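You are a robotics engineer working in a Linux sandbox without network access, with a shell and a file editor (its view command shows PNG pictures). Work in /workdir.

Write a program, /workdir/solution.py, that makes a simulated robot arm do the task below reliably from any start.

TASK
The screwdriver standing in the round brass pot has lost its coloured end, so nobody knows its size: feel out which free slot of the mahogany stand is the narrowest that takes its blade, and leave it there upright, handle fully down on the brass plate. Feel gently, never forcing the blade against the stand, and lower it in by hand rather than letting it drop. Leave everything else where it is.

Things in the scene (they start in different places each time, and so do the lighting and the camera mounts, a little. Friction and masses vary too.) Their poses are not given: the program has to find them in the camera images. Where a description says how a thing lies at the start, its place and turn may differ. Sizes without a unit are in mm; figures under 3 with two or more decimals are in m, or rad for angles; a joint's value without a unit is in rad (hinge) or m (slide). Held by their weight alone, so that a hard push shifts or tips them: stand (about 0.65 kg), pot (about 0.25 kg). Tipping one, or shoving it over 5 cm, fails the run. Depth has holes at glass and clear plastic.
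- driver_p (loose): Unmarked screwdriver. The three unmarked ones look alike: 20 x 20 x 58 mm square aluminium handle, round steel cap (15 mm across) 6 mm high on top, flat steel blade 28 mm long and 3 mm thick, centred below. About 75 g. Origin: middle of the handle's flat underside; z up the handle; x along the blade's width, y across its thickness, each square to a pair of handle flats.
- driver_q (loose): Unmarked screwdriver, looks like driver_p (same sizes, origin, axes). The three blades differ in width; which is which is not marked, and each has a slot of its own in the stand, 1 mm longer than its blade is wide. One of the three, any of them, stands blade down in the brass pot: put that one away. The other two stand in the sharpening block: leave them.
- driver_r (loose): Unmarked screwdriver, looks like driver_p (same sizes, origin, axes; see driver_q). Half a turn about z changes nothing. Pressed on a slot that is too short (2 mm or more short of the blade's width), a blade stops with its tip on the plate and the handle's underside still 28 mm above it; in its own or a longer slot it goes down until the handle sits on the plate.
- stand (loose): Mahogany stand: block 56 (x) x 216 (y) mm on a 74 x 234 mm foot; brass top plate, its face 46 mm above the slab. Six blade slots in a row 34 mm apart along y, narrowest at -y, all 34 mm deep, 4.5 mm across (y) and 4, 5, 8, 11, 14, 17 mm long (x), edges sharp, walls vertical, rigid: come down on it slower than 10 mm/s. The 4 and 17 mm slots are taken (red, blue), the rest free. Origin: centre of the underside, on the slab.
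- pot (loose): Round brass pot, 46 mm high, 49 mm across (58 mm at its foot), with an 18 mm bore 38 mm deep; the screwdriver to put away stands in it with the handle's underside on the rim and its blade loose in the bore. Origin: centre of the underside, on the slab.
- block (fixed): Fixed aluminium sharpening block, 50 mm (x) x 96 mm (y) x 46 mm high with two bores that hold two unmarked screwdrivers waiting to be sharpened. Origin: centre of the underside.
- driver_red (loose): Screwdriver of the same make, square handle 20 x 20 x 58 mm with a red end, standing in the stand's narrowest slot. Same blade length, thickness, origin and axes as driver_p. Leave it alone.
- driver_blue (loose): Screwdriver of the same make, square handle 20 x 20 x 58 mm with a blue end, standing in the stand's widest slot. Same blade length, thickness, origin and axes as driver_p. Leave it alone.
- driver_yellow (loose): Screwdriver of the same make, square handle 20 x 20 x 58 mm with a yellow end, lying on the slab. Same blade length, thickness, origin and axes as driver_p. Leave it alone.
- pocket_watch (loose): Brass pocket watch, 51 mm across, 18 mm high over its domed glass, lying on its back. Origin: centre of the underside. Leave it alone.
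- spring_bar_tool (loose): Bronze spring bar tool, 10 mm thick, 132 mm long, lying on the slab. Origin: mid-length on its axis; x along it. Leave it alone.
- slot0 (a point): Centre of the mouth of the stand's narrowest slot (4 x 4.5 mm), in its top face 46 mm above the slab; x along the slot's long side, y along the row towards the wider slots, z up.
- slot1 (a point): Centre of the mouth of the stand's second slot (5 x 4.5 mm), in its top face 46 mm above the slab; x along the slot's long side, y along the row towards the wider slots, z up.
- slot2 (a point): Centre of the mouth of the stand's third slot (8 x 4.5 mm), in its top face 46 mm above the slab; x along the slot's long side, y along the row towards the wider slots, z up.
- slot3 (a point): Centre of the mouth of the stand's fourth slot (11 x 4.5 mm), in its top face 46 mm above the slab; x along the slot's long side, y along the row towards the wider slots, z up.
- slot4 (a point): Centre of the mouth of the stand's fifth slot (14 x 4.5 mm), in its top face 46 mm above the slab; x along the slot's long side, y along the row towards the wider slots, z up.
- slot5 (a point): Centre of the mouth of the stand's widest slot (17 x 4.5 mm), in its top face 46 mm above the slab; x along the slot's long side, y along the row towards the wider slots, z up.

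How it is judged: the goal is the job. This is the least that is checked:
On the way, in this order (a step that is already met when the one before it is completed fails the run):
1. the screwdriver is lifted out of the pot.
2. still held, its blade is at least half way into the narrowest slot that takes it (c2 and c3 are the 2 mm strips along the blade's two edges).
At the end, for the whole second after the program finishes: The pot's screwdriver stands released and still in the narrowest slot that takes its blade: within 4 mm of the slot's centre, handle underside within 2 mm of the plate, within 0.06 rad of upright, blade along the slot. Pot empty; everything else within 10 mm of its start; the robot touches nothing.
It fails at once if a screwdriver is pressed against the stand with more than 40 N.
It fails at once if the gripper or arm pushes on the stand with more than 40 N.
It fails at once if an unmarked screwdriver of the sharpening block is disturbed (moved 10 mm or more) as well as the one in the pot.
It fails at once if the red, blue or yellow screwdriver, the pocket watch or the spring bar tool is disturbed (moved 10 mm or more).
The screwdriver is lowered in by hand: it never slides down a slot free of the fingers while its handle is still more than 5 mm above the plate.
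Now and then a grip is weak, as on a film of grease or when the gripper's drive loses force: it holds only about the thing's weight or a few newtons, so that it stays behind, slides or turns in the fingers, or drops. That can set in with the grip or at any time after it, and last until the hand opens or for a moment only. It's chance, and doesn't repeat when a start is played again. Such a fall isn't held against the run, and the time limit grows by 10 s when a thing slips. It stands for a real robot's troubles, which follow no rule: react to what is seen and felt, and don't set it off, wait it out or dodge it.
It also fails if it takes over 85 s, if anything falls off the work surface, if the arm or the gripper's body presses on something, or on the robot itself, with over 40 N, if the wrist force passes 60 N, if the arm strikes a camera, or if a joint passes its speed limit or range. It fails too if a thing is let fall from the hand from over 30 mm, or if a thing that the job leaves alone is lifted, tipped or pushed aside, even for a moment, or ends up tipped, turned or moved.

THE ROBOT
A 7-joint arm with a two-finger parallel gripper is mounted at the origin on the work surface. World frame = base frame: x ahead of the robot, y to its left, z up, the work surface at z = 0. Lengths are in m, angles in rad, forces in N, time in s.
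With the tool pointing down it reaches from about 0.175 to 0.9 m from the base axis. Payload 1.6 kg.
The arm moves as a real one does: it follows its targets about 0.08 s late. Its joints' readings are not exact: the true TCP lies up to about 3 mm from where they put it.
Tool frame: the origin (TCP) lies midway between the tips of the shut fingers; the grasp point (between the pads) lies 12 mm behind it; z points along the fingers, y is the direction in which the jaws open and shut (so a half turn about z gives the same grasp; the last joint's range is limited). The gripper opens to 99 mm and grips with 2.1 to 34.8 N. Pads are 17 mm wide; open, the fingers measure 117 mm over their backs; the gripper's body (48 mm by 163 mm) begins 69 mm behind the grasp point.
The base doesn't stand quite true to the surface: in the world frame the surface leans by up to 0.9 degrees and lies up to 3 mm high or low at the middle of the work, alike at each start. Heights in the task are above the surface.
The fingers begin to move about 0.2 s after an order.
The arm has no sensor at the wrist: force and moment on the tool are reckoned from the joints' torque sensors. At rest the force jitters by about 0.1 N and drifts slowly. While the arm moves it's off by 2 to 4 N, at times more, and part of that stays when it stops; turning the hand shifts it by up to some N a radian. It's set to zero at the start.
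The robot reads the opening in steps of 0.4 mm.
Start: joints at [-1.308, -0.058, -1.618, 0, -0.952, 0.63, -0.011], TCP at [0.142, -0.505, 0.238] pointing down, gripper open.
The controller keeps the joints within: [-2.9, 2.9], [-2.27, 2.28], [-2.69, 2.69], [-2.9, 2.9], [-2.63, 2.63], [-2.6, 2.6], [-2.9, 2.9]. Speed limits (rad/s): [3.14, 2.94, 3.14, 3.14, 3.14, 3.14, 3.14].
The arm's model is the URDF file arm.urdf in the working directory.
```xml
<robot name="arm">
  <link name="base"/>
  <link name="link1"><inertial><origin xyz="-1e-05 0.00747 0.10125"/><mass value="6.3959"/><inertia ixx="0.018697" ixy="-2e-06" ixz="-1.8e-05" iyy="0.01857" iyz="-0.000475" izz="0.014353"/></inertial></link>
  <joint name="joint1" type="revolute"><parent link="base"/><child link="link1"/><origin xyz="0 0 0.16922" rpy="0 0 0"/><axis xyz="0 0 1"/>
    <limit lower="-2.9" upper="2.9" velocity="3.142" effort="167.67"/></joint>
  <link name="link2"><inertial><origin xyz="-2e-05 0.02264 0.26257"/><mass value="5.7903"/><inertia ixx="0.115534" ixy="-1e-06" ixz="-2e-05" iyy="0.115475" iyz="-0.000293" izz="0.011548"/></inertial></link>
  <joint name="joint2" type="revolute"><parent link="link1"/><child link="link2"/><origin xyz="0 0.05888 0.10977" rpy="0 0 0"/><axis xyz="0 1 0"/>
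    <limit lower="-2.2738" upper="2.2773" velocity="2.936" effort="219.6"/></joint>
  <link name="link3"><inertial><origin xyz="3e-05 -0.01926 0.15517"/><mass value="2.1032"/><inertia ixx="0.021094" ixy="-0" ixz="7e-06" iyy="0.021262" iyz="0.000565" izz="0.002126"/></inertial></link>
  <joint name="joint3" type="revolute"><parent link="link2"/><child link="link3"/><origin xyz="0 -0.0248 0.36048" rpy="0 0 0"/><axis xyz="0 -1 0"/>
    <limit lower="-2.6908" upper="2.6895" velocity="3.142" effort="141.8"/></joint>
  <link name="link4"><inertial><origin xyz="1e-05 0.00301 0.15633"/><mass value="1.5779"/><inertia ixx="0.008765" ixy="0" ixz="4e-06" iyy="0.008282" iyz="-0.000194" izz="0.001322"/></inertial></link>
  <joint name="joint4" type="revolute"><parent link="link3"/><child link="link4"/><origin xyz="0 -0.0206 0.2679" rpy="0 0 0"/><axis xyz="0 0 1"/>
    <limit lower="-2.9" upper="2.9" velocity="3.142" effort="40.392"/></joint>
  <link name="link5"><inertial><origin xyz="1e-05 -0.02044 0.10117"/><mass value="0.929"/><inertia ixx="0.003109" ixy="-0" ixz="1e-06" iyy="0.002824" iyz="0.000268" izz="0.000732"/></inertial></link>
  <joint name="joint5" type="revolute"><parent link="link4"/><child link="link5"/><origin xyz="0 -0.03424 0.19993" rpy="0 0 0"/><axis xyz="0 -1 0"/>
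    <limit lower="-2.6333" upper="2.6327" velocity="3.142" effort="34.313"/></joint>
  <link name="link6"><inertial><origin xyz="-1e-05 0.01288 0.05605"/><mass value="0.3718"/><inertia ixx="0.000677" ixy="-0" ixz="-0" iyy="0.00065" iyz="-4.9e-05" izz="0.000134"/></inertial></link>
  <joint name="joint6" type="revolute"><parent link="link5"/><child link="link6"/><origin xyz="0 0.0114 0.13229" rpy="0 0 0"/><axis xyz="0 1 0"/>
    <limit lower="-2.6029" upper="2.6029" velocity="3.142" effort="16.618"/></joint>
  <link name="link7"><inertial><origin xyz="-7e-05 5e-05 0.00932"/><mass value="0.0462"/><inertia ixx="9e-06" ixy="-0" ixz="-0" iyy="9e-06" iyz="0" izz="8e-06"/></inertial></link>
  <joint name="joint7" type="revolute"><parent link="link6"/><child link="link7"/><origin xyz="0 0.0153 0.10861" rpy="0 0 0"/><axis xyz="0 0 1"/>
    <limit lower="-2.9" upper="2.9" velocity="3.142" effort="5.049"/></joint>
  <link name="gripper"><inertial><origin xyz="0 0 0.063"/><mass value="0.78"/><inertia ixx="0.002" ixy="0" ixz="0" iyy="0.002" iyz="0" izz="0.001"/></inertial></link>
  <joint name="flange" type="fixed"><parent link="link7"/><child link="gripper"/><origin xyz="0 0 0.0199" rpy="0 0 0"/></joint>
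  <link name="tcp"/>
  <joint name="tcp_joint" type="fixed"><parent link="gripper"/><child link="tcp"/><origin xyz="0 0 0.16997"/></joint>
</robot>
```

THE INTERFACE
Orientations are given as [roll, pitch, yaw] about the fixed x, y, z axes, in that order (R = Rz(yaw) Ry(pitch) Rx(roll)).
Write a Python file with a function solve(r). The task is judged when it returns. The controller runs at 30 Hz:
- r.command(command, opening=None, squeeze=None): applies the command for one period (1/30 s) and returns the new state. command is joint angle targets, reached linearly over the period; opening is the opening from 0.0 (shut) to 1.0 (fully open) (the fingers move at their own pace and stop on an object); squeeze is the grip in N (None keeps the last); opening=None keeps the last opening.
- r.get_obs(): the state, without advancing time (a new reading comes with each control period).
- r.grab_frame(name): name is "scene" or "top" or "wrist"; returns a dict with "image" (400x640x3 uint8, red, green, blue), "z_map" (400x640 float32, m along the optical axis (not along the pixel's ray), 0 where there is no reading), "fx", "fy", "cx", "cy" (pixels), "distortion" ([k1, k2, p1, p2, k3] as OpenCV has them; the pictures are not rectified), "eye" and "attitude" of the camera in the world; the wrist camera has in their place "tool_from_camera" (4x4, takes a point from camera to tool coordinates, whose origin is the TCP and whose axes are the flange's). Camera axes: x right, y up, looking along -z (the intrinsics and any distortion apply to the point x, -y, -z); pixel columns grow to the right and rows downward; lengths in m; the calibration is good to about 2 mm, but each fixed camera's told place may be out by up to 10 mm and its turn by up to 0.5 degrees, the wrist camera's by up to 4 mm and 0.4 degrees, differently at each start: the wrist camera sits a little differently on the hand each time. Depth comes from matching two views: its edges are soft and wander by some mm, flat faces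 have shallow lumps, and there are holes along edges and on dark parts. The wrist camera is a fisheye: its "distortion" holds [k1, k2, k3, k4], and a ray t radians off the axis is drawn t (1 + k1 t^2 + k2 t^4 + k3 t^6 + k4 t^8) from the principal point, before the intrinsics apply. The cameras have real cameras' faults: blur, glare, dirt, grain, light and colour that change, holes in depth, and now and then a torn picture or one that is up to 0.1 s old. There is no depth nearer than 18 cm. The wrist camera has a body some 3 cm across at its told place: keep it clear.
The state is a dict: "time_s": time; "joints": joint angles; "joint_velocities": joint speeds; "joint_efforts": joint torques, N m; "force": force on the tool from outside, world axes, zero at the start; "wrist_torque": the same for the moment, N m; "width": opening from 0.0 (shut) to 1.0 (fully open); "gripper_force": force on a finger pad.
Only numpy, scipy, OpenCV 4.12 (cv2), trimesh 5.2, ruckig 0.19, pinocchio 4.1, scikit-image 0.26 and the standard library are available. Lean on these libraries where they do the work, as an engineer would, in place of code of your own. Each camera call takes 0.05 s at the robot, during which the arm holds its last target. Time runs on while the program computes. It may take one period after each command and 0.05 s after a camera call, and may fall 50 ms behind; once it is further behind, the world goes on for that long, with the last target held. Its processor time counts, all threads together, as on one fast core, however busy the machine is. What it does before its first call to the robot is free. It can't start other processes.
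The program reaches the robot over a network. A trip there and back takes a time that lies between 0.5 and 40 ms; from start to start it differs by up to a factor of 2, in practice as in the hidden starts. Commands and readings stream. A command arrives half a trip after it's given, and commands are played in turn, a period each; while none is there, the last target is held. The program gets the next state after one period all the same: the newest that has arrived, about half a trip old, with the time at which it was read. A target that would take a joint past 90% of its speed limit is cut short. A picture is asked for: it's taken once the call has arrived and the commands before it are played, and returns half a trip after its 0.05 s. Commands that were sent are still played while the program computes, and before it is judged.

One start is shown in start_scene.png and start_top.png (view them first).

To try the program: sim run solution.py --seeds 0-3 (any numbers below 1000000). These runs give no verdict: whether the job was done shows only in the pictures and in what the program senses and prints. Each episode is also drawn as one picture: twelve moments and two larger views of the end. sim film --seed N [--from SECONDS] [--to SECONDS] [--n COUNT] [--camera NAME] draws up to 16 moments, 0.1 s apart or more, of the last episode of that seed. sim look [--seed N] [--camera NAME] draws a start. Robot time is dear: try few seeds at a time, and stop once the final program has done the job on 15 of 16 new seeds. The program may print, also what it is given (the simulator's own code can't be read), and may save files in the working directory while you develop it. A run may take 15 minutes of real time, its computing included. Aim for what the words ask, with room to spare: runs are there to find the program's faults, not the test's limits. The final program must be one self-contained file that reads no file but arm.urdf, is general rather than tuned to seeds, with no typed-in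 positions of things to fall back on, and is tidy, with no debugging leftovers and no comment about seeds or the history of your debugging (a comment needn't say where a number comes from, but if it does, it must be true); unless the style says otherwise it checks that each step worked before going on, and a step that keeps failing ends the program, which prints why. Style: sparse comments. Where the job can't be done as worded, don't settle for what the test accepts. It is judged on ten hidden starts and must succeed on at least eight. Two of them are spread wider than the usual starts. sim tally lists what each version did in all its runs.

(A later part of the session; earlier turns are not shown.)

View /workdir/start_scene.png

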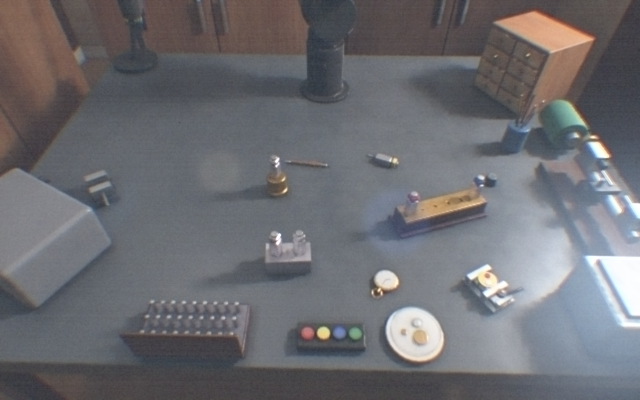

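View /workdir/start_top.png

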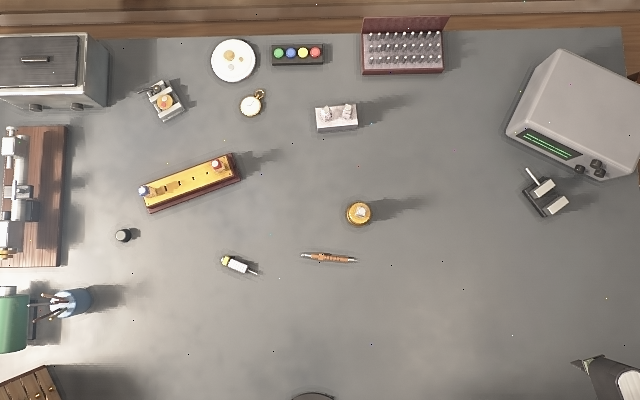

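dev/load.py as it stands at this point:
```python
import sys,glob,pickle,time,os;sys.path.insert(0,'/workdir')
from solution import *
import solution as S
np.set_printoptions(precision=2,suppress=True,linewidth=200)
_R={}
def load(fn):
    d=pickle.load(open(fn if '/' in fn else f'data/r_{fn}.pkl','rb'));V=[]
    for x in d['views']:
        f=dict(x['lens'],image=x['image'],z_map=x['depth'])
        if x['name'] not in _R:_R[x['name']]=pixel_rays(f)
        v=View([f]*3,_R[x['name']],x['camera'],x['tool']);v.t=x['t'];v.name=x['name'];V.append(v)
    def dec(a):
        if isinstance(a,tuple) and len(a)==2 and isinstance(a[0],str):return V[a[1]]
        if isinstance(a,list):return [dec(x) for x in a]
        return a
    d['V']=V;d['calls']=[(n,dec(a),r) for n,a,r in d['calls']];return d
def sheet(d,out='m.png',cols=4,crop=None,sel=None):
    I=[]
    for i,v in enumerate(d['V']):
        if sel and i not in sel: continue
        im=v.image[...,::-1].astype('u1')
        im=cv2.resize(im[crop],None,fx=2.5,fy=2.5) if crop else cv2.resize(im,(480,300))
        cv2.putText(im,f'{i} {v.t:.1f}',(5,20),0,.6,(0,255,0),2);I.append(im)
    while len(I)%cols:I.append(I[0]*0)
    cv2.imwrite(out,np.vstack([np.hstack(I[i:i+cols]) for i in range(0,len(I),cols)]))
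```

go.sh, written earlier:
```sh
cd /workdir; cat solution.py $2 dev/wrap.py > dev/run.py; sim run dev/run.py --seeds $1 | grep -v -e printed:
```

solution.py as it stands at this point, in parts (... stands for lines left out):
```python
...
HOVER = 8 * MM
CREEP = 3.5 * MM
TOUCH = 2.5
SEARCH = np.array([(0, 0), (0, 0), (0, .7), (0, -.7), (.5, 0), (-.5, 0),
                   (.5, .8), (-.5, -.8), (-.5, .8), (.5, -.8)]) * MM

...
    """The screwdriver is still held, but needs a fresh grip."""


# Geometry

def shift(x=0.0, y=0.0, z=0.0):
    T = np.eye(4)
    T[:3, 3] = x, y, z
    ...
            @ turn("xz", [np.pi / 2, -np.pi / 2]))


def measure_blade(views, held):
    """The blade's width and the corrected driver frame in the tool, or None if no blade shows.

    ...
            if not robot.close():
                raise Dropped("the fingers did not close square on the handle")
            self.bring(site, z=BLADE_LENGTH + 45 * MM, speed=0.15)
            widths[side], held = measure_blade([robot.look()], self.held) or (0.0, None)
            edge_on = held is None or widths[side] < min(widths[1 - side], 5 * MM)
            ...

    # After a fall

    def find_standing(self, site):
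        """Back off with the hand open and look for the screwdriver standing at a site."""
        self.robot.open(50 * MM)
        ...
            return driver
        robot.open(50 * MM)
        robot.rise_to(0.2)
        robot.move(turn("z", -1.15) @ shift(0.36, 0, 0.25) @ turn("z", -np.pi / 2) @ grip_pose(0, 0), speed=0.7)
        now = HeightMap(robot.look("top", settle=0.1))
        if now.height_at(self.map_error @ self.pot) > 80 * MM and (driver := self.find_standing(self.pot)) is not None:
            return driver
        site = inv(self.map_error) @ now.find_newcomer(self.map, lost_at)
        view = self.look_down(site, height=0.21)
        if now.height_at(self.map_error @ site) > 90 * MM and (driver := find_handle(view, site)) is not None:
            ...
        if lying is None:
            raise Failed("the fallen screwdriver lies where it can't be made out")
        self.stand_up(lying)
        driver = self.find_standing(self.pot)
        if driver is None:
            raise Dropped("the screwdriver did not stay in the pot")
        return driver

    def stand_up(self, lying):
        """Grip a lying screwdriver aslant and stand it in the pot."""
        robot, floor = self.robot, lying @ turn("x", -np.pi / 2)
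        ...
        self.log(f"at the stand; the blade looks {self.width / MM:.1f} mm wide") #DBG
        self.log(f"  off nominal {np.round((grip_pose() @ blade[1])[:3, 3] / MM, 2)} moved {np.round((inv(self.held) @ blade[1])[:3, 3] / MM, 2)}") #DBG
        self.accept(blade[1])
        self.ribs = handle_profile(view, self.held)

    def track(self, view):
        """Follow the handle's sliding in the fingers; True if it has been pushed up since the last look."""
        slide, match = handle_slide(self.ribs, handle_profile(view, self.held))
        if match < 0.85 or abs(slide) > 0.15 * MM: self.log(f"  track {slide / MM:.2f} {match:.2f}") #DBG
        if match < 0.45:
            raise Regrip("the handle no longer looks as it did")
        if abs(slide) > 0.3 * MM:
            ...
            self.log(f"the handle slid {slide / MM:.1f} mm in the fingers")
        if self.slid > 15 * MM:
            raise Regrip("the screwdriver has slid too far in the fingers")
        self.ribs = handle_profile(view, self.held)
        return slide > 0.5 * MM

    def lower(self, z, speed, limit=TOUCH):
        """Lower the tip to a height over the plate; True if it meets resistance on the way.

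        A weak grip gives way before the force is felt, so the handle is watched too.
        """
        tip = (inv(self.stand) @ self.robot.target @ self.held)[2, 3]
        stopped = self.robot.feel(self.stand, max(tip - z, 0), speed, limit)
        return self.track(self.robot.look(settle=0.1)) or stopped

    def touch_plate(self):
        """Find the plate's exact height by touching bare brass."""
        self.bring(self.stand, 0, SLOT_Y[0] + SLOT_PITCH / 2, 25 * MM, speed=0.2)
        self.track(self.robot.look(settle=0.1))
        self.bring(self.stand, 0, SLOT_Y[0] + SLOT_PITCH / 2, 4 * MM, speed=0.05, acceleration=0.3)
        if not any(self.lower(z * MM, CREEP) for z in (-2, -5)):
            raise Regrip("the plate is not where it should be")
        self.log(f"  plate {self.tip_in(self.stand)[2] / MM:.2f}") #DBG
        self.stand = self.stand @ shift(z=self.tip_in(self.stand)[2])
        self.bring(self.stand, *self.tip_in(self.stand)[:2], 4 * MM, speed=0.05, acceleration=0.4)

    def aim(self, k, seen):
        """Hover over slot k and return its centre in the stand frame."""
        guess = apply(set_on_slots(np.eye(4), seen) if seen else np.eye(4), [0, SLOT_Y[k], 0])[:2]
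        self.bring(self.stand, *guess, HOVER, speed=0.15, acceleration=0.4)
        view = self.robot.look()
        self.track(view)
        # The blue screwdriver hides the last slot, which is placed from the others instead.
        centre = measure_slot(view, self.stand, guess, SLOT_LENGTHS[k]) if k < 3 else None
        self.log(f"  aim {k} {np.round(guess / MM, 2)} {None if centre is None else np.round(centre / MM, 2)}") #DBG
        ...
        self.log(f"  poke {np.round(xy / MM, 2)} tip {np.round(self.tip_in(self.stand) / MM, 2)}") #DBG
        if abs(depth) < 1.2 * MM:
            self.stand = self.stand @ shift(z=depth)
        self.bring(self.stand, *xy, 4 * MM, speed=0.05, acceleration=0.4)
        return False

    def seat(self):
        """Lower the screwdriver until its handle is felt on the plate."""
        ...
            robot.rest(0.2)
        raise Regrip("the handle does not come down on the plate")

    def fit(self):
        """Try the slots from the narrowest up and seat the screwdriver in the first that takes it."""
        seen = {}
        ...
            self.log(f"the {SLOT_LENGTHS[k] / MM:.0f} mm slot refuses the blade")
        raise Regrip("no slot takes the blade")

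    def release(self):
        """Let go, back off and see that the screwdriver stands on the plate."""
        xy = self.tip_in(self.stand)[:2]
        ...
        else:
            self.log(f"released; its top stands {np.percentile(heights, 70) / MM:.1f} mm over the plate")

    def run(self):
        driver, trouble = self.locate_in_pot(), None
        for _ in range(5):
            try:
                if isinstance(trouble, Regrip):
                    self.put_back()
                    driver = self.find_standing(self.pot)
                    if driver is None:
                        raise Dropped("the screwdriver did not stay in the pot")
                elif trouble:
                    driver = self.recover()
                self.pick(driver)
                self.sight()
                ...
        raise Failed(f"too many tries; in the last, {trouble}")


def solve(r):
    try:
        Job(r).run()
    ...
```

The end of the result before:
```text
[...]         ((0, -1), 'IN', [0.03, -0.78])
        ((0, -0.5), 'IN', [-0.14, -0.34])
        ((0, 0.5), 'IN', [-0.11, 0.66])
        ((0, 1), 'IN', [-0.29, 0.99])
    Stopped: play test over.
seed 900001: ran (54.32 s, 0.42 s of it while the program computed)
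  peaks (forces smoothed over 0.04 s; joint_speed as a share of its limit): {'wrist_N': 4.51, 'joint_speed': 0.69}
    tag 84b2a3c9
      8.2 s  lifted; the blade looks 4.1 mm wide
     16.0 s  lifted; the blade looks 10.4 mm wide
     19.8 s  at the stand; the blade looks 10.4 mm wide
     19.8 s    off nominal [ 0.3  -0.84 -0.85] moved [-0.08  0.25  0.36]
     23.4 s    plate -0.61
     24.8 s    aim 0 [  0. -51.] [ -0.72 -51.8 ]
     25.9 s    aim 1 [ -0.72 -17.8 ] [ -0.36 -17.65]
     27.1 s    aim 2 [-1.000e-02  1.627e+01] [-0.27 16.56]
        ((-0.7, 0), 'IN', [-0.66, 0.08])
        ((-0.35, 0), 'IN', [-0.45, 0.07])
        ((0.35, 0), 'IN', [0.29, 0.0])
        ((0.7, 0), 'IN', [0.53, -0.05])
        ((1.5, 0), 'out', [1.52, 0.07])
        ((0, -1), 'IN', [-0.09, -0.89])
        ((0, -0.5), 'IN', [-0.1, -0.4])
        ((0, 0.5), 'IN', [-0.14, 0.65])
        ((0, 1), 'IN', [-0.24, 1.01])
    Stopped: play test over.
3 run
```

```bash
cd /workdir; cat > dev/t4.py <<'E'
import sys;sys.path.insert(0,'dev')
from load import *
for fn in sorted(glob.glob('data/r_*'),key=os.path.getmtime):
    d=pickle.load(open(fn,'rb'));L=d['log']
    g=np.array([o['gripper_force'] for q,k,o in L]);w=np.array([o['width']*99 for q,k,o in L]);t=np.array([o['time_s'] for q,k,o in L]);op=np.array([k['opening'] for q,k,o in L])
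    m=(op==0)&(w<20.5);m&=np.roll(m,3);low=m&(g<32)
    z=np.array([forward(o['joints'])[2,3] for q,k,o in L])
    print(fn,'low pad' if low.any() else '',(t[low].min().round(1),t[low].max().round(1),g[low].min().round(1)) if low.any() else '')
d=load('622dc7f9')
for q,k,o in d['log']:
    if 37.6<o['time_s']<39.5: print(round(o['time_s'],2),round(forward(q)[2,3]*1e3,2),round(forward(o['joints'])[2,3]*1e3,2),o['force'])
sheet(load('a9f91bb7'),'m.png');sheet(load('afb042dd'),'m0.png')
E
python dev/t4.py
```

View /workdir/m.png

View /workdir/m0.png

```text
data/r_bbcb50ea.pkl  
data/r_4c188c85.pkl low pad (np.float64(8.3), np.float64(9.3), np.float64(20.2))
data/r_6eaa68eb.pkl  
data/r_ad718cd5.pkl  
data/r_ea76b933.pkl  
data/r_a2f709e8.pkl  
data/r_e94b5b3b.pkl  
data/r_901fc0c6.pkl  
data/r_afb042dd.pkl low pad (np.float64(9.5), np.float64(9.6), np.float64(7.3))
data/r_622dc7f9.pkl  
data/r_a9f91bb7.pkl low pad (np.float64(6.7), np.float64(7.0), np.float64(3.5))
data/r_84b2a3c9.pkl  
data/r_a7202a39.pkl  
data/r_bd7f148b.pkl  
37.63 74.72 74.55 [ 7.2   1.73 -0.25]
37.67 74.72 74.57 [ 7.18  1.68 -0.1 ]
37.7 74.72 74.55 [ 7.19  1.68 -0.24]
37.92 74.61 74.58 [ 7.05  1.69 -0.21]
37.95 74.49 74.56 [ 7.07  1.64 -0.26]
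37.98 74.37 74.56 [ 7.1   1.76 -0.23]
38.02 74.26 74.57 [ 7.02  1.65 -0.13]
38.05 74.14 74.55 [ 6.9   1.6  -0.14]
38.08 74.02 74.53 [ 6.74  1.68 -0.08]
38.12 73.91 74.46 [ 6.65  1.54 -0.18]
38.15 73.79 74.37 [ 6.82  1.64 -0.37]
38.18 73.67 74.22 [ 6.74  1.57 -0.55]
38.22 73.56 74.07 [ 6.79  1.56 -0.54]
38.25 73.44 73.93 [ 7.    1.71 -0.8 ]
38.28 73.32 73.74 [ 6.95  1.39 -0.96]
38.32 73.21 73.59 [ 6.98  1.35 -0.87]
38.35 73.09 73.42 [ 7.    1.42 -1.08]
38.38 72.97 73.29 [ 6.93  1.22 -1.3 ]
38.42 72.86 73.15 [ 6.87  1.06 -1.28]
38.45 72.74 73.02 [ 7.06  1.2  -1.08]
38.48 72.62 72.92 [ 7.03  1.41 -0.93]
38.52 72.51 72.77 [ 7.1   1.25 -0.83]
38.55 72.39 72.67 [ 7.39  1.26 -0.64]
38.58 72.27 72.54 [ 7.39  1.31 -0.8 ]
38.62 72.16 72.46 [7.27 1.62 0.9 ]
38.65 72.04 72.44 [7.01 2.   2.18]
38.68 72.44 72.46 [6.88 1.89 2.23]
38.72 72.44 72.44 [6.87 1.87 2.18]
38.75 72.44 72.46 [6.91 1.9  2.22]
38.97 72.44 72.44 [6.93 1.93 2.27]
39.0 72.44 72.46 [6.94 1.92 2.19]
39.03 72.44 72.43 [6.89 1.87 2.18]
39.07 72.44 72.45 [6.87 1.89 2.15]
39.1 72.44 72.45 [6.88 1.83 2.26]
39.13 72.44 72.44 [6.88 1.84 2.19]
39.17 72.44 72.37 [7.91 1.09 0.09]
39.2 72.44 72.37 [7.67 1.35 0.41]
39.23 72.44 72.37 [7.46 1.18 0.15]
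39.27 72.44 72.37 [7.42 1.15 0.23]
39.3 72.51 72.38 [7.43 1.26 0.24]
39.33 72.93 72.37 [7.45 1.22 0.18]
39.37 74.07 72.38 [7.41 1.26 0.24]
39.4 76.3 72.41 [7.41 1.09 0.09]
39.43 79.87 72.76 [ 7.55  1.38 -0.33]
39.47 84.7 73.86 [ 7.59  1.39 -1.18]
```

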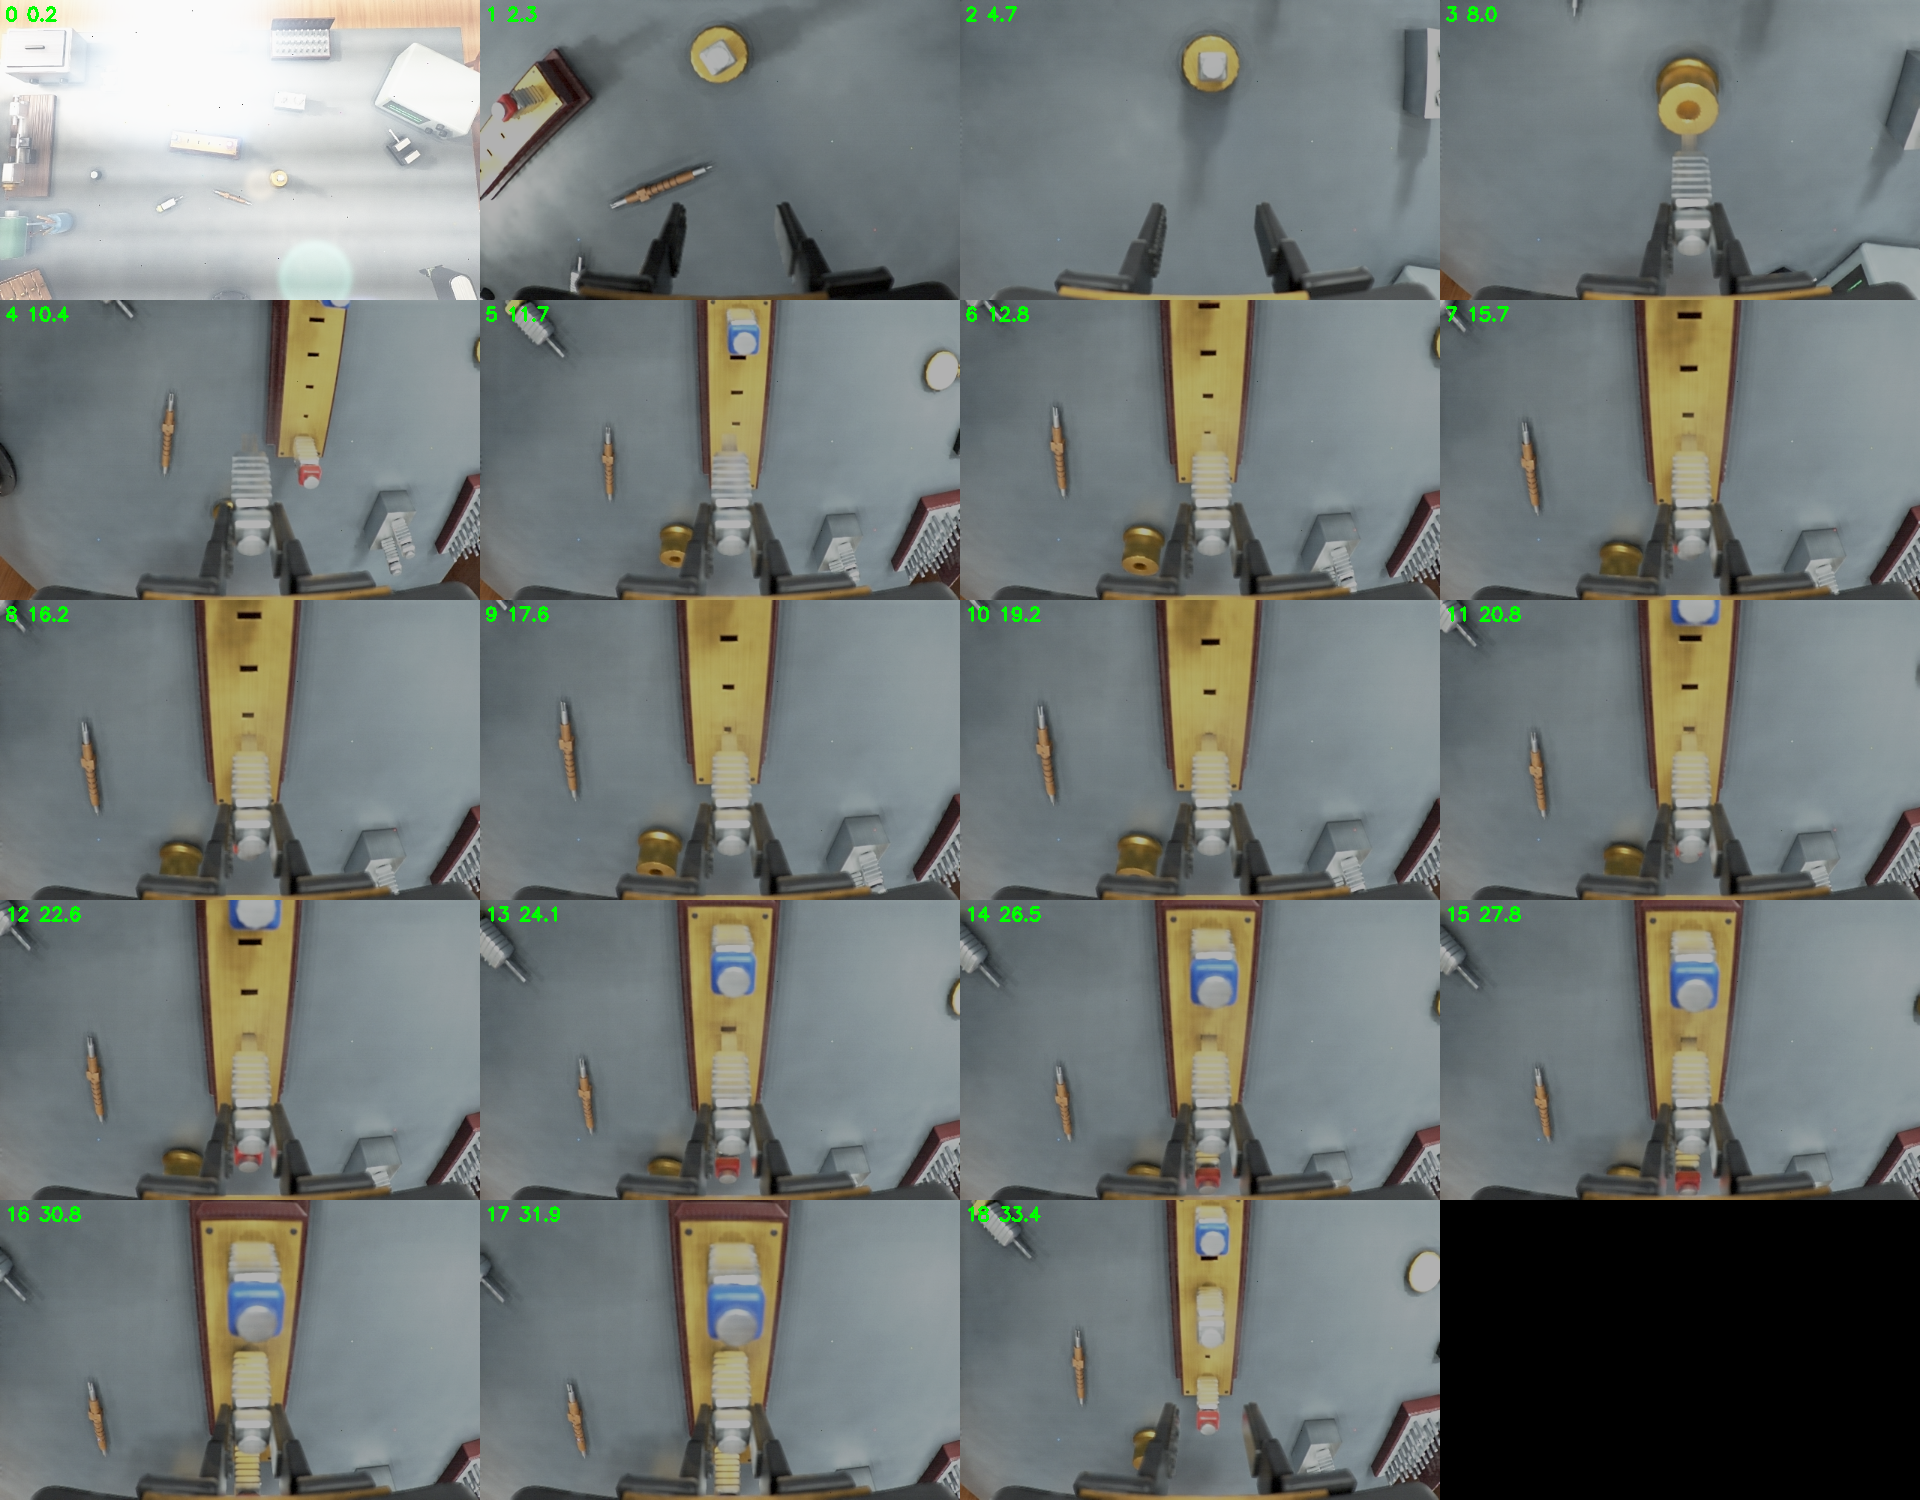

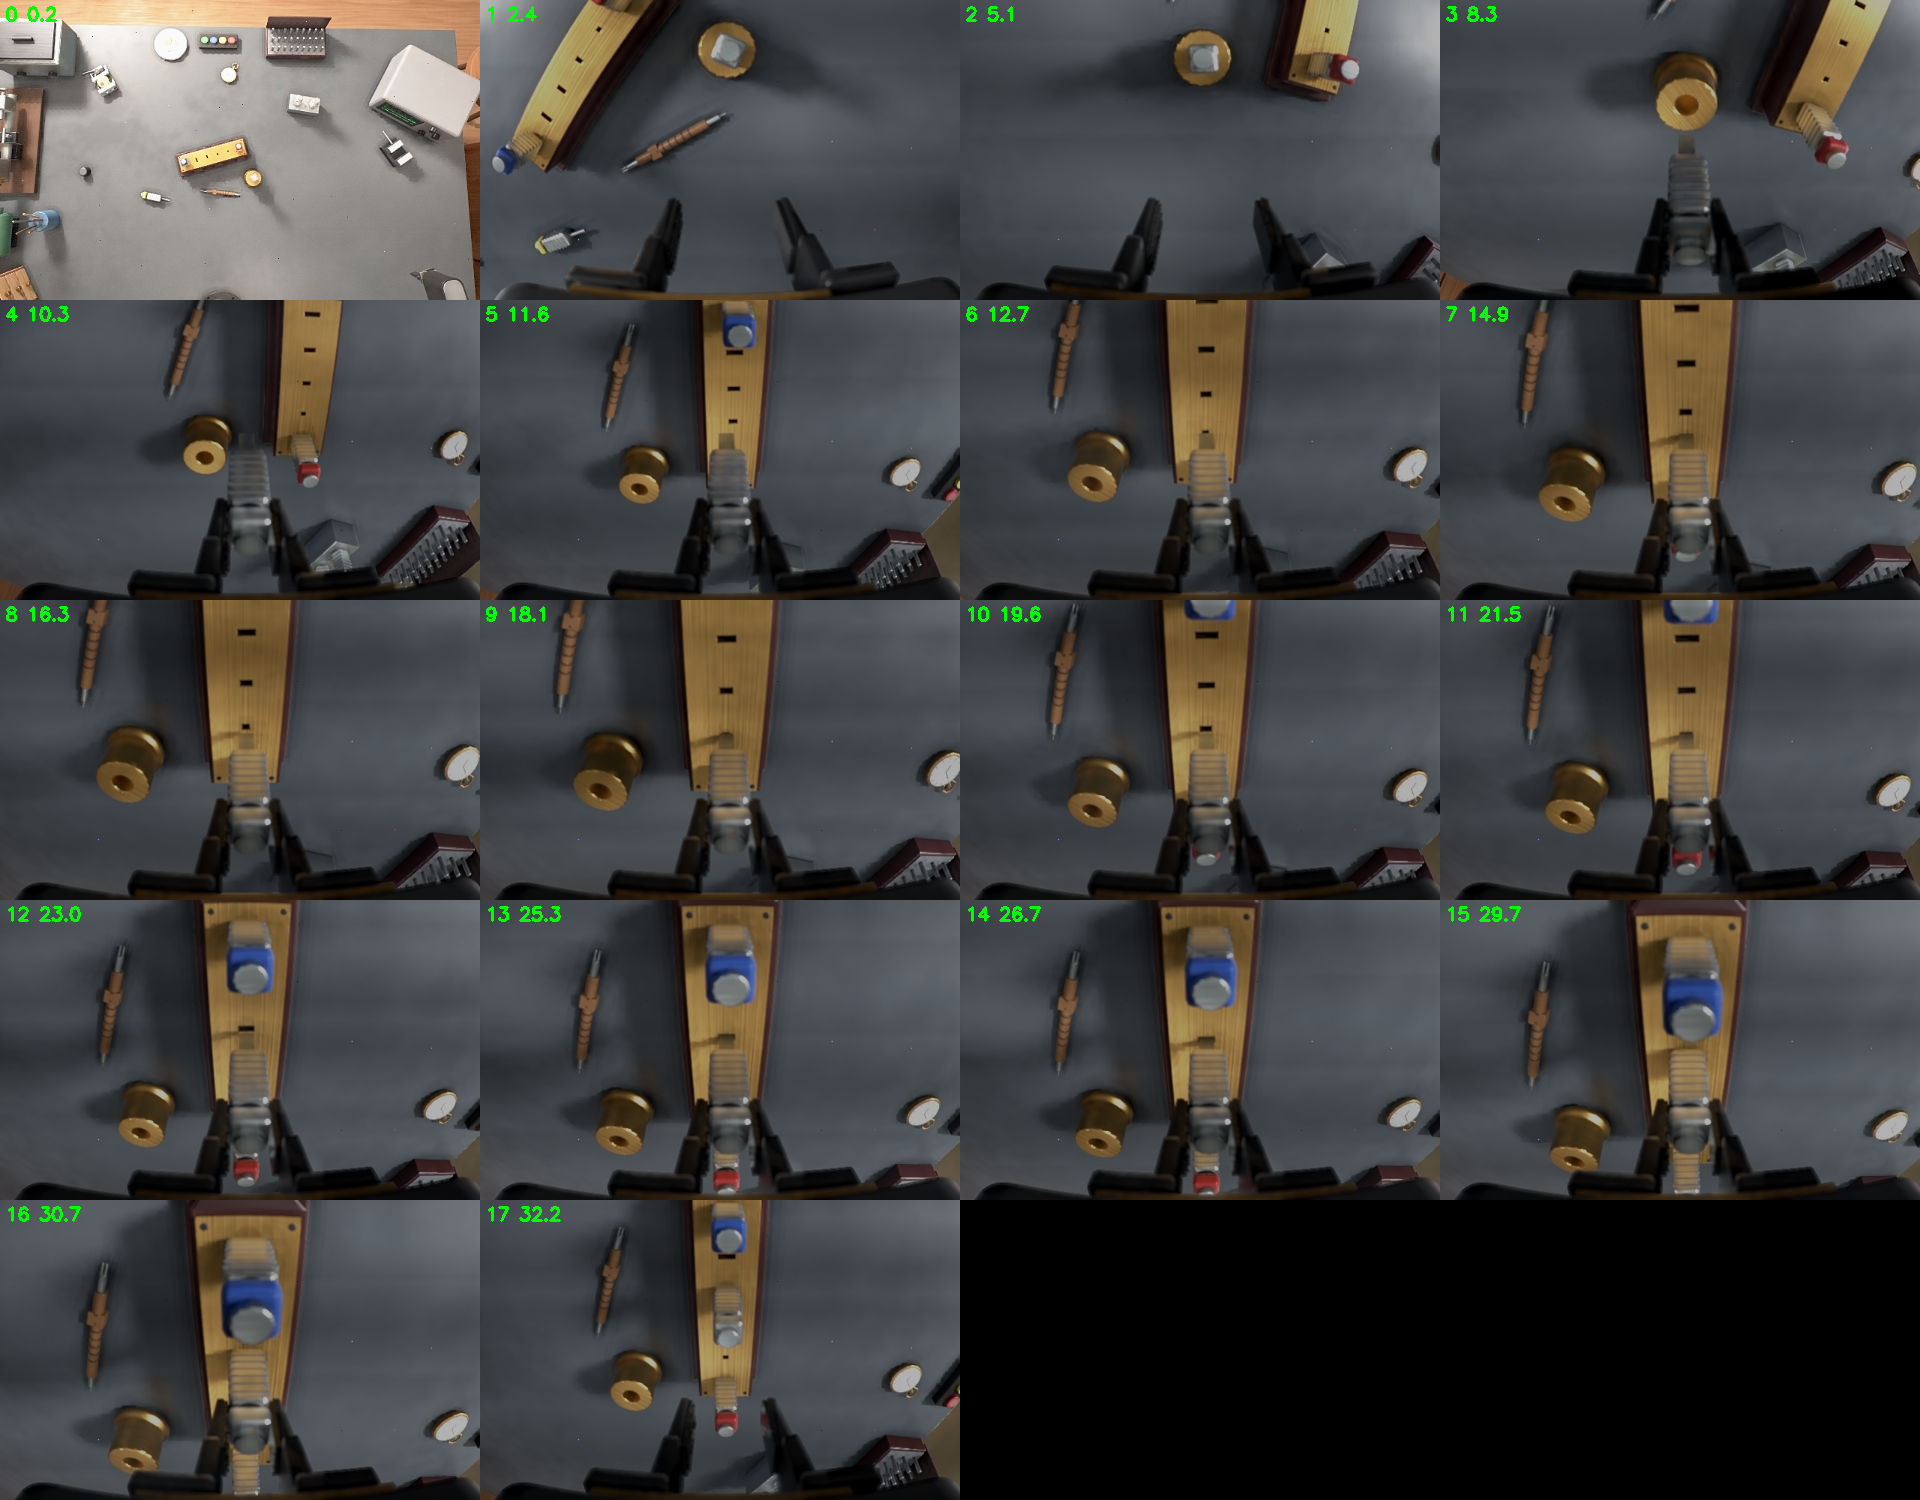

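```bash
cd /workdir; python - <<'E'
s=open('solution.py').read()
def rep(a,b):
    global s
    assert s.count(a)==1,(s.count(a),a)
    s=s.replace(a,b)
def between(a,b,new):
    global s
    i=s.index(a);j=s.index(b,i);s=s[:i]+new+s[j:]
between('SEARCH = np.array','\nMODEL =','SEARCH = np.array([(0, 0), (0, 0), (0, 1.3), (0, -1.3), (0.9, 0), (-0.9, 0)]) * MM\n')
rep('''

# Geometry''','''

class Resight(Exception):
    """The screwdriver is still held, but its blade must be measured again."""


# Geometry''')
rep('''        self.ribs = handle_profile(view, self.held)

    def track(self, view):
        """Follow the handle's sliding in the fingers; True if it has been pushed up since the last look."""''','''        self.ribs = handle_profile(view, self.held)
        slide, match = handle_slide(handle_profile(overview, self.held), self.ribs)
        if abs(slide) > 1 * MM and match > 0.7:
            raise Resight("the screwdriver slipped between two looks")

    def track(self, view):
        """Follow the handle's sliding in the fingers; returns how far it rose since the last look."""''')
rep('''        return slide > 0.5 * MM
''','''        return slide

    def hover(self, xy, z):
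        """Hold the tip over a point of the plate and look."""
        self.bring(self.stand, *xy, z, speed=0.2, acceleration=0.5)
        view = self.robot.look()
        if abs(self.track(view)) > 1 * MM:
            raise Resight("the screwdriver has slipped in the air, and may have turned")
        return view
''')
rep("return self.track(self.robot.look(settle=0.1)) or stopped","return self.track(self.robot.look(settle=0.1)) > 0.5 * MM or stopped")
rep('''        self.bring(self.stand, 0, SLOT_Y[0] + SLOT_PITCH / 2, 25 * MM, speed=0.2)
        self.track(self.robot.look(settle=0.1))
        self.bring(self.stand, 0, SLOT_Y[0] + SLOT_PITCH / 2, 4 * MM, speed=0.05, acceleration=0.3)
''','''        xy = 0, SLOT_Y[:2].mean()
        self.hover(xy, 25 * MM)
        self.bring(self.stand, *xy, 4 * MM, speed=0.05, acceleration=0.3)
''')
rep("self.bring(self.stand, *self.tip_in(self.stand)[:2], 4 * MM, speed=0.05, acceleration=0.4)","self.withdraw(xy)")
rep('''        self.bring(self.stand, *guess, HOVER, speed=0.15, acceleration=0.4)
        view = self.robot.look()
        self.track(view)
''','''        view = self.hover(guess, HOVER)
''')
rep('''        self.bring(self.stand, *xy, 4 * MM, speed=0.05, acceleration=0.4)
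        return False
''','''        self.withdraw(xy)
        return False

    def is_snug(self, xy):
        """With the tip in a slot: has it too little play along the slot to suit a shorter one?"""
        self.withdraw(xy)
        return not any(self.enters(xy + (x * MM, 0)) for x in (2.1, -2.1)) and self.enters(xy)
''')
rep('''    def touch_plate(self):''','''    def withdraw(self, xy):
        self.bring(self.stand, *xy, 4 * MM, speed=0.05, acceleration=0.4)

    def touch_plate(self):''')
between('    def fit(self):','    def release(self','''    def feel_for(self, k, seen, offsets):
        """The point at which slot k takes the blade, or None."""
        for n, offset in enumerate(offsets):
            if n < 2:
                centre = self.aim(k, seen)
            if self.enters(centre + offset):
                return centre + offset
        return None

    def fit(self):
        """Try the slots from the narrowest up and seat the screwdriver in the first that takes it."""
        seen, doubt = {}, False
        for k in range(self.first_slot, len(SLOT_Y)):
            name = f"the {SLOT_LENGTHS[k] / MM:.0f} mm slot"
            # A refusal by a slot that looks long enough may be a near miss, so feel around it.
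            looks_right = self.width < SLOT_LENGTHS[k] + 0.8 * MM
            xy = self.feel_for(k, seen, SEARCH if looks_right else SEARCH[:1])
            if xy is None:
                self.log(f"{name} refuses the blade")
                doubt |= looks_right
                if not doubt:
                    self.first_slot = k
            elif doubt and not self.is_snug(xy):
                raise Regrip(f"the blade is loose in {name}")
            else:
                self.log(f"{name} takes the blade")
                return self.seat()
        self.first_slot = 0
        raise Regrip("no slot takes the blade")

''')
between('    def run(self):','def solve(r)','''    def stand_again(self, trouble):
        """Get the screwdriver standing free after a slip or a fall; returns its frame."""
        if isinstance(trouble, Dropped):
            return self.recover()
        self.put_back()
        return self.find_again()

    def run(self):
        driver, trouble = self.locate_in_pot(), None
        for _ in range(6):
            try:
                if not isinstance(trouble, Resight):
                    self.pick(self.stand_again(trouble) if trouble else driver)
                self.sight()
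                self.touch_plate()
                self.fit()
                return self.release()
            except (Resight, Regrip, Dropped) as error:
                trouble = error
                self.log(trouble)
        raise Failed(f"too many tries; in the last, {trouble}")


''')
between('    def find_standing(self','        robot.move(turn("z", -1.15)','''    def look_in_pot(self):
        """Back off with the hand open; returns the frame of the screwdriver in the pot, or None."""
        self.robot.open(50 * MM)
        self.robot.rise_to(0.18)
        yaw = np.clip(twist(self.robot.target), -2, 2) + bearing(self.pot) - np.pi / 2
        return find_handle(self.look_down(self.pot, yaw), self.pot)

    def find_again(self):
        driver = self.look_in_pot()
        if driver is None:
            raise Dropped("the screwdriver did not stay in the pot")
        return driver

    def recover(self):
        """Find the screwdriver that has left the fingers and have it stand again; returns its frame."""
        robot = self.robot
        lost_at = (robot.tool @ self.held)[:2, 3]
        if norm(lost_at - self.pot[:2, 3]) < 40 * MM and (driver := self.look_in_pot()) is not None:
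            return driver
        robot.open(50 * MM)
        robot.rise_to(0.2)
''')
rep('''        if now.height_at(self.map_error @ self.pot) > 80 * MM and (driver := self.find_standing(self.pot)) is not None:
            return driver
''','''        if now.height_at(self.map_error @ self.pot) > 80 * MM:
            return self.find_again()
''')
rep('''        driver = self.find_standing(self.pot)
        if driver is None:
            raise Dropped("the screwdriver did not stay in the pot")
        return driver

    def stand_up''','''        return self.find_again()

    def stand_up''')
open('solution.py','w').write(s)
E
cat > dev/t5.py <<'E'
import sys;sys.path.insert(0,'dev')
from load import *
for fn in sorted(glob.glob('data/r_*'),key=os.path.getmtime):
    d=load(fn);c=[c for c in d['calls'] if c[0]=='measure_blade' and len(c[1][0])==2][-1];a,b=c[1][0];h=c[2][1]
    s,m=handle_slide(handle_profile(a,h),handle_profile(b,h));print(fn,round(s*1e3,2),round(m,2))
E
python dev/t5.py
cat > dev/wide.py <<'E'

def _inject(rec):
    ff=Job.feel_for
    def feel_for(self,k,seen,offsets):
        if k<2: return ff(self,k,seen,offsets)
        c=self.aim(k,seen)
        if k==2: self.width=13.3e-3;return None
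        for off in [(-2.9,0),(-2.5,0),(-2.1,0),(2.1,0),(2.5,0),(2.9,0),(0,1.4),(0,-1.4)]:
            xy=c+np.array(off)*MM
            self.bring(self.stand,*xy,2.5*MM,speed=.02,acceleration=.15);self.robot.rest(.3)
            hit=self.lower(-1.6*MM,CREEP);print('    ',off,'out' if hit else 'IN',np.round((self.tip_in(self.stand)[:2]-c)/MM,2).tolist())
            self.withdraw(xy)
        return ff(self,k,seen,offsets)
    Job.feel_for=feel_for
    _ii=Job.fit
    def fit(self): self.width=13.3e-3;_ii(self)
    Job.fit=fit
E
bash dev/go.sh 14-16 dev/wide.py
```

```text
data/r_bbcb50ea.pkl 0.01 1.0
data/r_4c188c85.pkl 0.02 1.0
data/r_6eaa68eb.pkl 0.01 0.98
data/r_ad718cd5.pkl 0.0 0.99
data/r_ea76b933.pkl 0.05 0.97
data/r_a2f709e8.pkl 0.06 0.97
data/r_e94b5b3b.pkl -0.0 0.99
data/r_901fc0c6.pkl 0.06 0.97
data/r_afb042dd.pkl 0.46 0.73
data/r_622dc7f9.pkl 0.04 0.96
data/r_a9f91bb7.pkl 0.04 0.9
data/r_84b2a3c9.pkl -0.0 0.99
data/r_a7202a39.pkl 0.0 0.94
data/r_bd7f148b.pkl 0.03 0.97
seed 14: stopped at 95.01 s: out of time (95.01 s, 0.5 s of it while the program computed)
  peaks (forces smoothed over 0.04 s; joint_speed as a share of its limit): {'wrist_N': 17.17, 'joint_speed': 0.7}
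    tag f4757548
      8.2 s  lifted; the blade looks 10.5 mm wide
     12.2 s  at the stand; the blade looks 10.4 mm wide
     12.2 s    off nominal [ 0.91  0.13 -3.05] moved [0.04 0.17 0.29]
     15.9 s    plate 0.00
     17.3 s    aim 0 [  0. -51.] [ -0.35 -51.64]
     19.0 s    poke [ -0.35 -51.64] tip [ -0.26 -51.68   0.  ]
     19.4 s  the 5 mm slot refuses the blade
     20.5 s    aim 1 [ -0.35 -17.64] [ -0.31 -17.68]
     22.4 s    poke [ -0.31 -17.68] tip [ -0.25 -17.64  -0.39]
     22.7 s  the 8 mm slot refuses the blade
     23.9 s    aim 2 [-0.27 16.34] [-0.14 16.34]
     23.9 s  the 11 mm slot refuses the blade
     25.0 s    aim 3 [-0.06 50.34] None
     27.5 s    track 0.03 0.69
         (-2.9, 0) IN [-2.55, 0.43]
         (-2.5, 0) IN [-2.56, -0.04]
         (-2.1, 0) IN [-2.13, -0.03]
         (2.1, 0) out [2.21, -0.05]
         (2.5, 0) out [2.56, 0.04]
         (2.9, 0) out [2.91, 0.06]
     42.9 s    track 0.04 0.67
         (0, 1.4) IN [-0.19, 1.3]
     45.3 s    track 0.08 0.70
         (0, -1.4) out [0.02, -1.48]
     46.4 s    track -0.01 0.82
     46.4 s    aim 3 [-0.06 50.34] None
     48.8 s    track -0.00 0.70
     50.1 s    track 0.15 0.53
     50.1 s  the 14 mm slot takes the blade
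     53.1 s    track 13.77 0.58
     53.1 s  the handle slid 13.8 mm in the fingers
     53.1 s    seat tip [ -0.17  50.27 -11.89] met True F [-1.6 -0.7  0.4]
     54.4 s    track 0.65 0.42
     54.4 s  the handle no longer looks as it did
     65.3 s  lifted; the blade looks 10.7 mm wide
     69.4 s  at the stand; the blade looks 10.5 mm wide
     69.4 s    off nominal [ 0.53  0.86 -0.61] moved [0.07 0.05 0.47]
     73.2 s    plate -0.29
     74.8 s    aim 2 [ 0. 17.] [-0.12 16.61]
     74.8 s  the 11 mm slot refuses the blade
     75.9 s    aim 3 [-0.12 50.61] None
     78.4 s    track 0.07 0.84
         (-2.9, 0) IN [-2.56, 0.42]
         (-2.5, 0) IN [-2.55, -0.05]
         (-2.1, 0) IN [-2.15, -0.03]
         (2.1, 0) out [2.26, -0.03]
         (2.5, 0) out [2.56, 0.03]
         (2.9, 0) out [2.86, 0.06]
     94.1 s    track 0.14 0.77
         (0, 1.4) out [-0.0, 1.47]
seed 15: stopped at 85.00 s: out of time (85.0 s, 0.42 s of it while the program computed)
  peaks (forces smoothed over 0.04 s; joint_speed as a share of its limit): {'wrist_N': 15.38, 'joint_speed': 0.69}
    tag f2b1b802
      7.9 s  lifted; the blade looks 10.5 mm wide
     11.9 s  at the stand; the blade looks 10.3 mm wide
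     11.9 s    off nominal [-0.01  1.58 -1.95] moved [-0.01 -0.38 -0.17]
     15.9 s    plate -1.20
     17.2 s    aim 0 [  0. -51.] [ -0.63 -51.3 ]
     19.0 s    poke [ -0.63 -51.3 ] tip [ -0.61 -51.25  -0.1 ]
     19.4 s  the 5 mm slot refuses the blade
     20.5 s    aim 1 [ -0.63 -17.3 ] [ -0.59 -17.38]
     22.3 s    poke [ -0.59 -17.38] tip [ -0.56 -17.37  -0.15]
     22.7 s  the 8 mm slot refuses the blade
     23.8 s    aim 2 [-0.56 16.66] [-0.63 16.54]
     23.8 s  the 11 mm slot refuses the blade
     24.9 s    aim 3 [-0.62 50.62] None
         (-2.9, 0) out [-2.88, 0.11]
         (-2.5, 0) IN [-2.26, 0.1]
         (-2.1, 0) IN [-2.12, -0.02]
         (2.1, 0) IN [1.98, -0.19]
         (2.5, 0) out [2.54, 0.05]
         (2.9, 0) out [2.99, 0.05]
     42.6 s    track 0.01 0.78
         (0, 1.4) IN [-0.12, 1.39]
     44.9 s    track 0.05 0.73
         (0, -1.4) out [0.02, -1.49]
     46.1 s    track 0.01 0.84
     46.1 s    aim 3 [-0.62 50.62] None
     48.4 s    track -0.01 0.73
     49.7 s    track 0.13 0.65
     49.7 s  the 14 mm slot takes the blade
     52.7 s    track 13.07 0.55
     52.7 s  the handle slid 13.1 mm in the fingers
     52.7 s    seat tip [ -0.67  50.54 -12.59] met True F [-1.1 -0.5  0.4]
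     54.0 s    track 0.38 0.56
     54.0 s  the handle slid 0.4 mm in the fingers
     54.0 s    seat tip [ -0.9   50.46 -14.11] met True F [-0.1 -0.2  3.4]
     55.1 s    seat tip [ -0.8   50.47 -14.05] met True F [ 0.3 -0.4  0.5]
     56.3 s    seat tip [ -0.68  50.42 -14.04] met True F [-0.2  0.3  0.9]
     56.7 s  the handle does not come down on the plate
     67.5 s  lifted; the blade looks 10.5 mm wide
     71.4 s  at the stand; the blade looks 10.3 mm wide
     71.4 s    off nominal [ 0.    2.07 -1.62] moved [0.07 0.01 0.34]
     75.3 s    plate -0.72
     76.9 s    aim 2 [ 0. 17.] [-0.6 17.1]
     76.9 s  the 11 mm slot refuses the blade
     78.1 s    aim 3 [-0.6 51.1] None
         (-2.9, 0) out [-2.48, 0.57]
         (-2.5, 0) IN [-2.53, -0.06]
seed 16: stopped at 105.01 s: out of time (105.01 s, 0.47 s of it while the program computed)
  peaks (forces smoothed over 0.04 s; joint_speed as a share of its limit): {'wrist_N': 13.04, 'joint_speed': 0.69}
    tag 8b2c8555
      8.2 s  lifted; the blade looks 3.6 mm wide
     16.0 s  lifted; the blade looks 10.5 mm wide
     20.2 s  at the stand; the blade looks 10.2 mm wide
     20.2 s    off nominal [-0.15  0.66 -4.47] moved [-0.05 -0.01  0.1 ]
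     23.7 s    plate 0.67
     25.0 s    aim 0 [  0. -51.] [ -1.01 -50.54]
     26.8 s    poke [ -1.01 -50.54] tip [ -0.96 -50.57  -0.11]
     27.2 s  the 5 mm slot refuses the blade
     28.3 s    aim 1 [ -1.01 -16.54] [ -0.83 -16.67]
     30.1 s    poke [ -0.83 -16.67] tip [ -0.73 -16.74  -0.22]
     30.5 s  the 8 mm slot refuses the blade
     31.6 s    aim 2 [-0.65 17.39] [-0.76 17.39]
     31.6 s  the 11 mm slot refuses the blade
     32.7 s    aim 3 [-0.62 51.39] None
         (-2.9, 0) IN [-2.67, 0.36]
         (-2.5, 0) IN [-2.54, -0.01]
         (-2.1, 0) IN [-2.16, 0.01]
         (2.1, 0) out [2.2, -0.03]
         (2.5, 0) out [2.49, 0.04]
         (2.9, 0) out [2.86, 0.07]
     50.3 s    track 0.02 0.65
         (0, 1.4) IN [-0.22, 1.4]
     52.6 s    track 0.07 0.66
         (0, -1.4) out [0.04, -1.46]
     53.8 s    track 0.00 0.83
     53.8 s    aim 3 [-0.62 51.39] None
     56.1 s    track 0.02 0.82
     57.4 s    track 0.12 0.57
     57.4 s  the 14 mm slot takes the blade
     60.5 s    track 12.73 0.49
     60.5 s  the handle slid 12.7 mm in the fingers
     60.5 s    seat tip [ -0.71  51.33 -12.94] met True F [ 1.7 -1.5 -1.9]
     61.8 s    track 0.44 0.58
     61.8 s  the handle slid 0.4 mm in the fingers
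     61.8 s    seat tip [ -0.32  51.15 -14.63] met True F [-0.5  1.6  3.8]
     62.9 s    seat tip [ -0.25  51.25 -14.63] met True F [ 0.5 -0.4  1.2]
     63.9 s    seat tip [ -0.27  51.5  -14.65] met True F [ 0.8 -0.3  0.9]
     64.4 s  the handle does not come down on the plate
     75.4 s  lifted; the blade looks 10.4 mm wide
     79.6 s  at the stand; the blade looks 10.4 mm wide
     79.6 s    off nominal [-0.2   1.08 -2.66] moved [ 0.21 -1.23 -3.14]
     83.0 s    plate 0.73
     84.6 s    aim 2 [ 0. 17.] [-0.7  17.68]
     84.6 s  the 11 mm slot refuses the blade
     85.8 s    track -0.06 0.84
     85.8 s    aim 3 [-0.7  51.68] None
     88.3 s    track 0.05 0.71
         (-2.9, 0) IN [-2.66, 0.37]
         (-2.5, 0) IN [-2.56, -0.04]
         (-2.1, 0) IN [-2.17, 0.01]
         (2.1, 0) out [2.18, -0.04]
         (2.5, 0) out [2.56, 0.05]
         (2.9, 0) out [2.83, 0.04]
    103.8 s    track 0.11 0.69
         (0, 1.4) IN [-0.33, 1.36]
seed 14 drawn, picture: /workdir/pics/film_32_14.png
seed 15 drawn, picture: /workdir/pics/film_32_15.png
seed 16 drawn, picture: /workdir/pics/film_32_16.png
3 run
```

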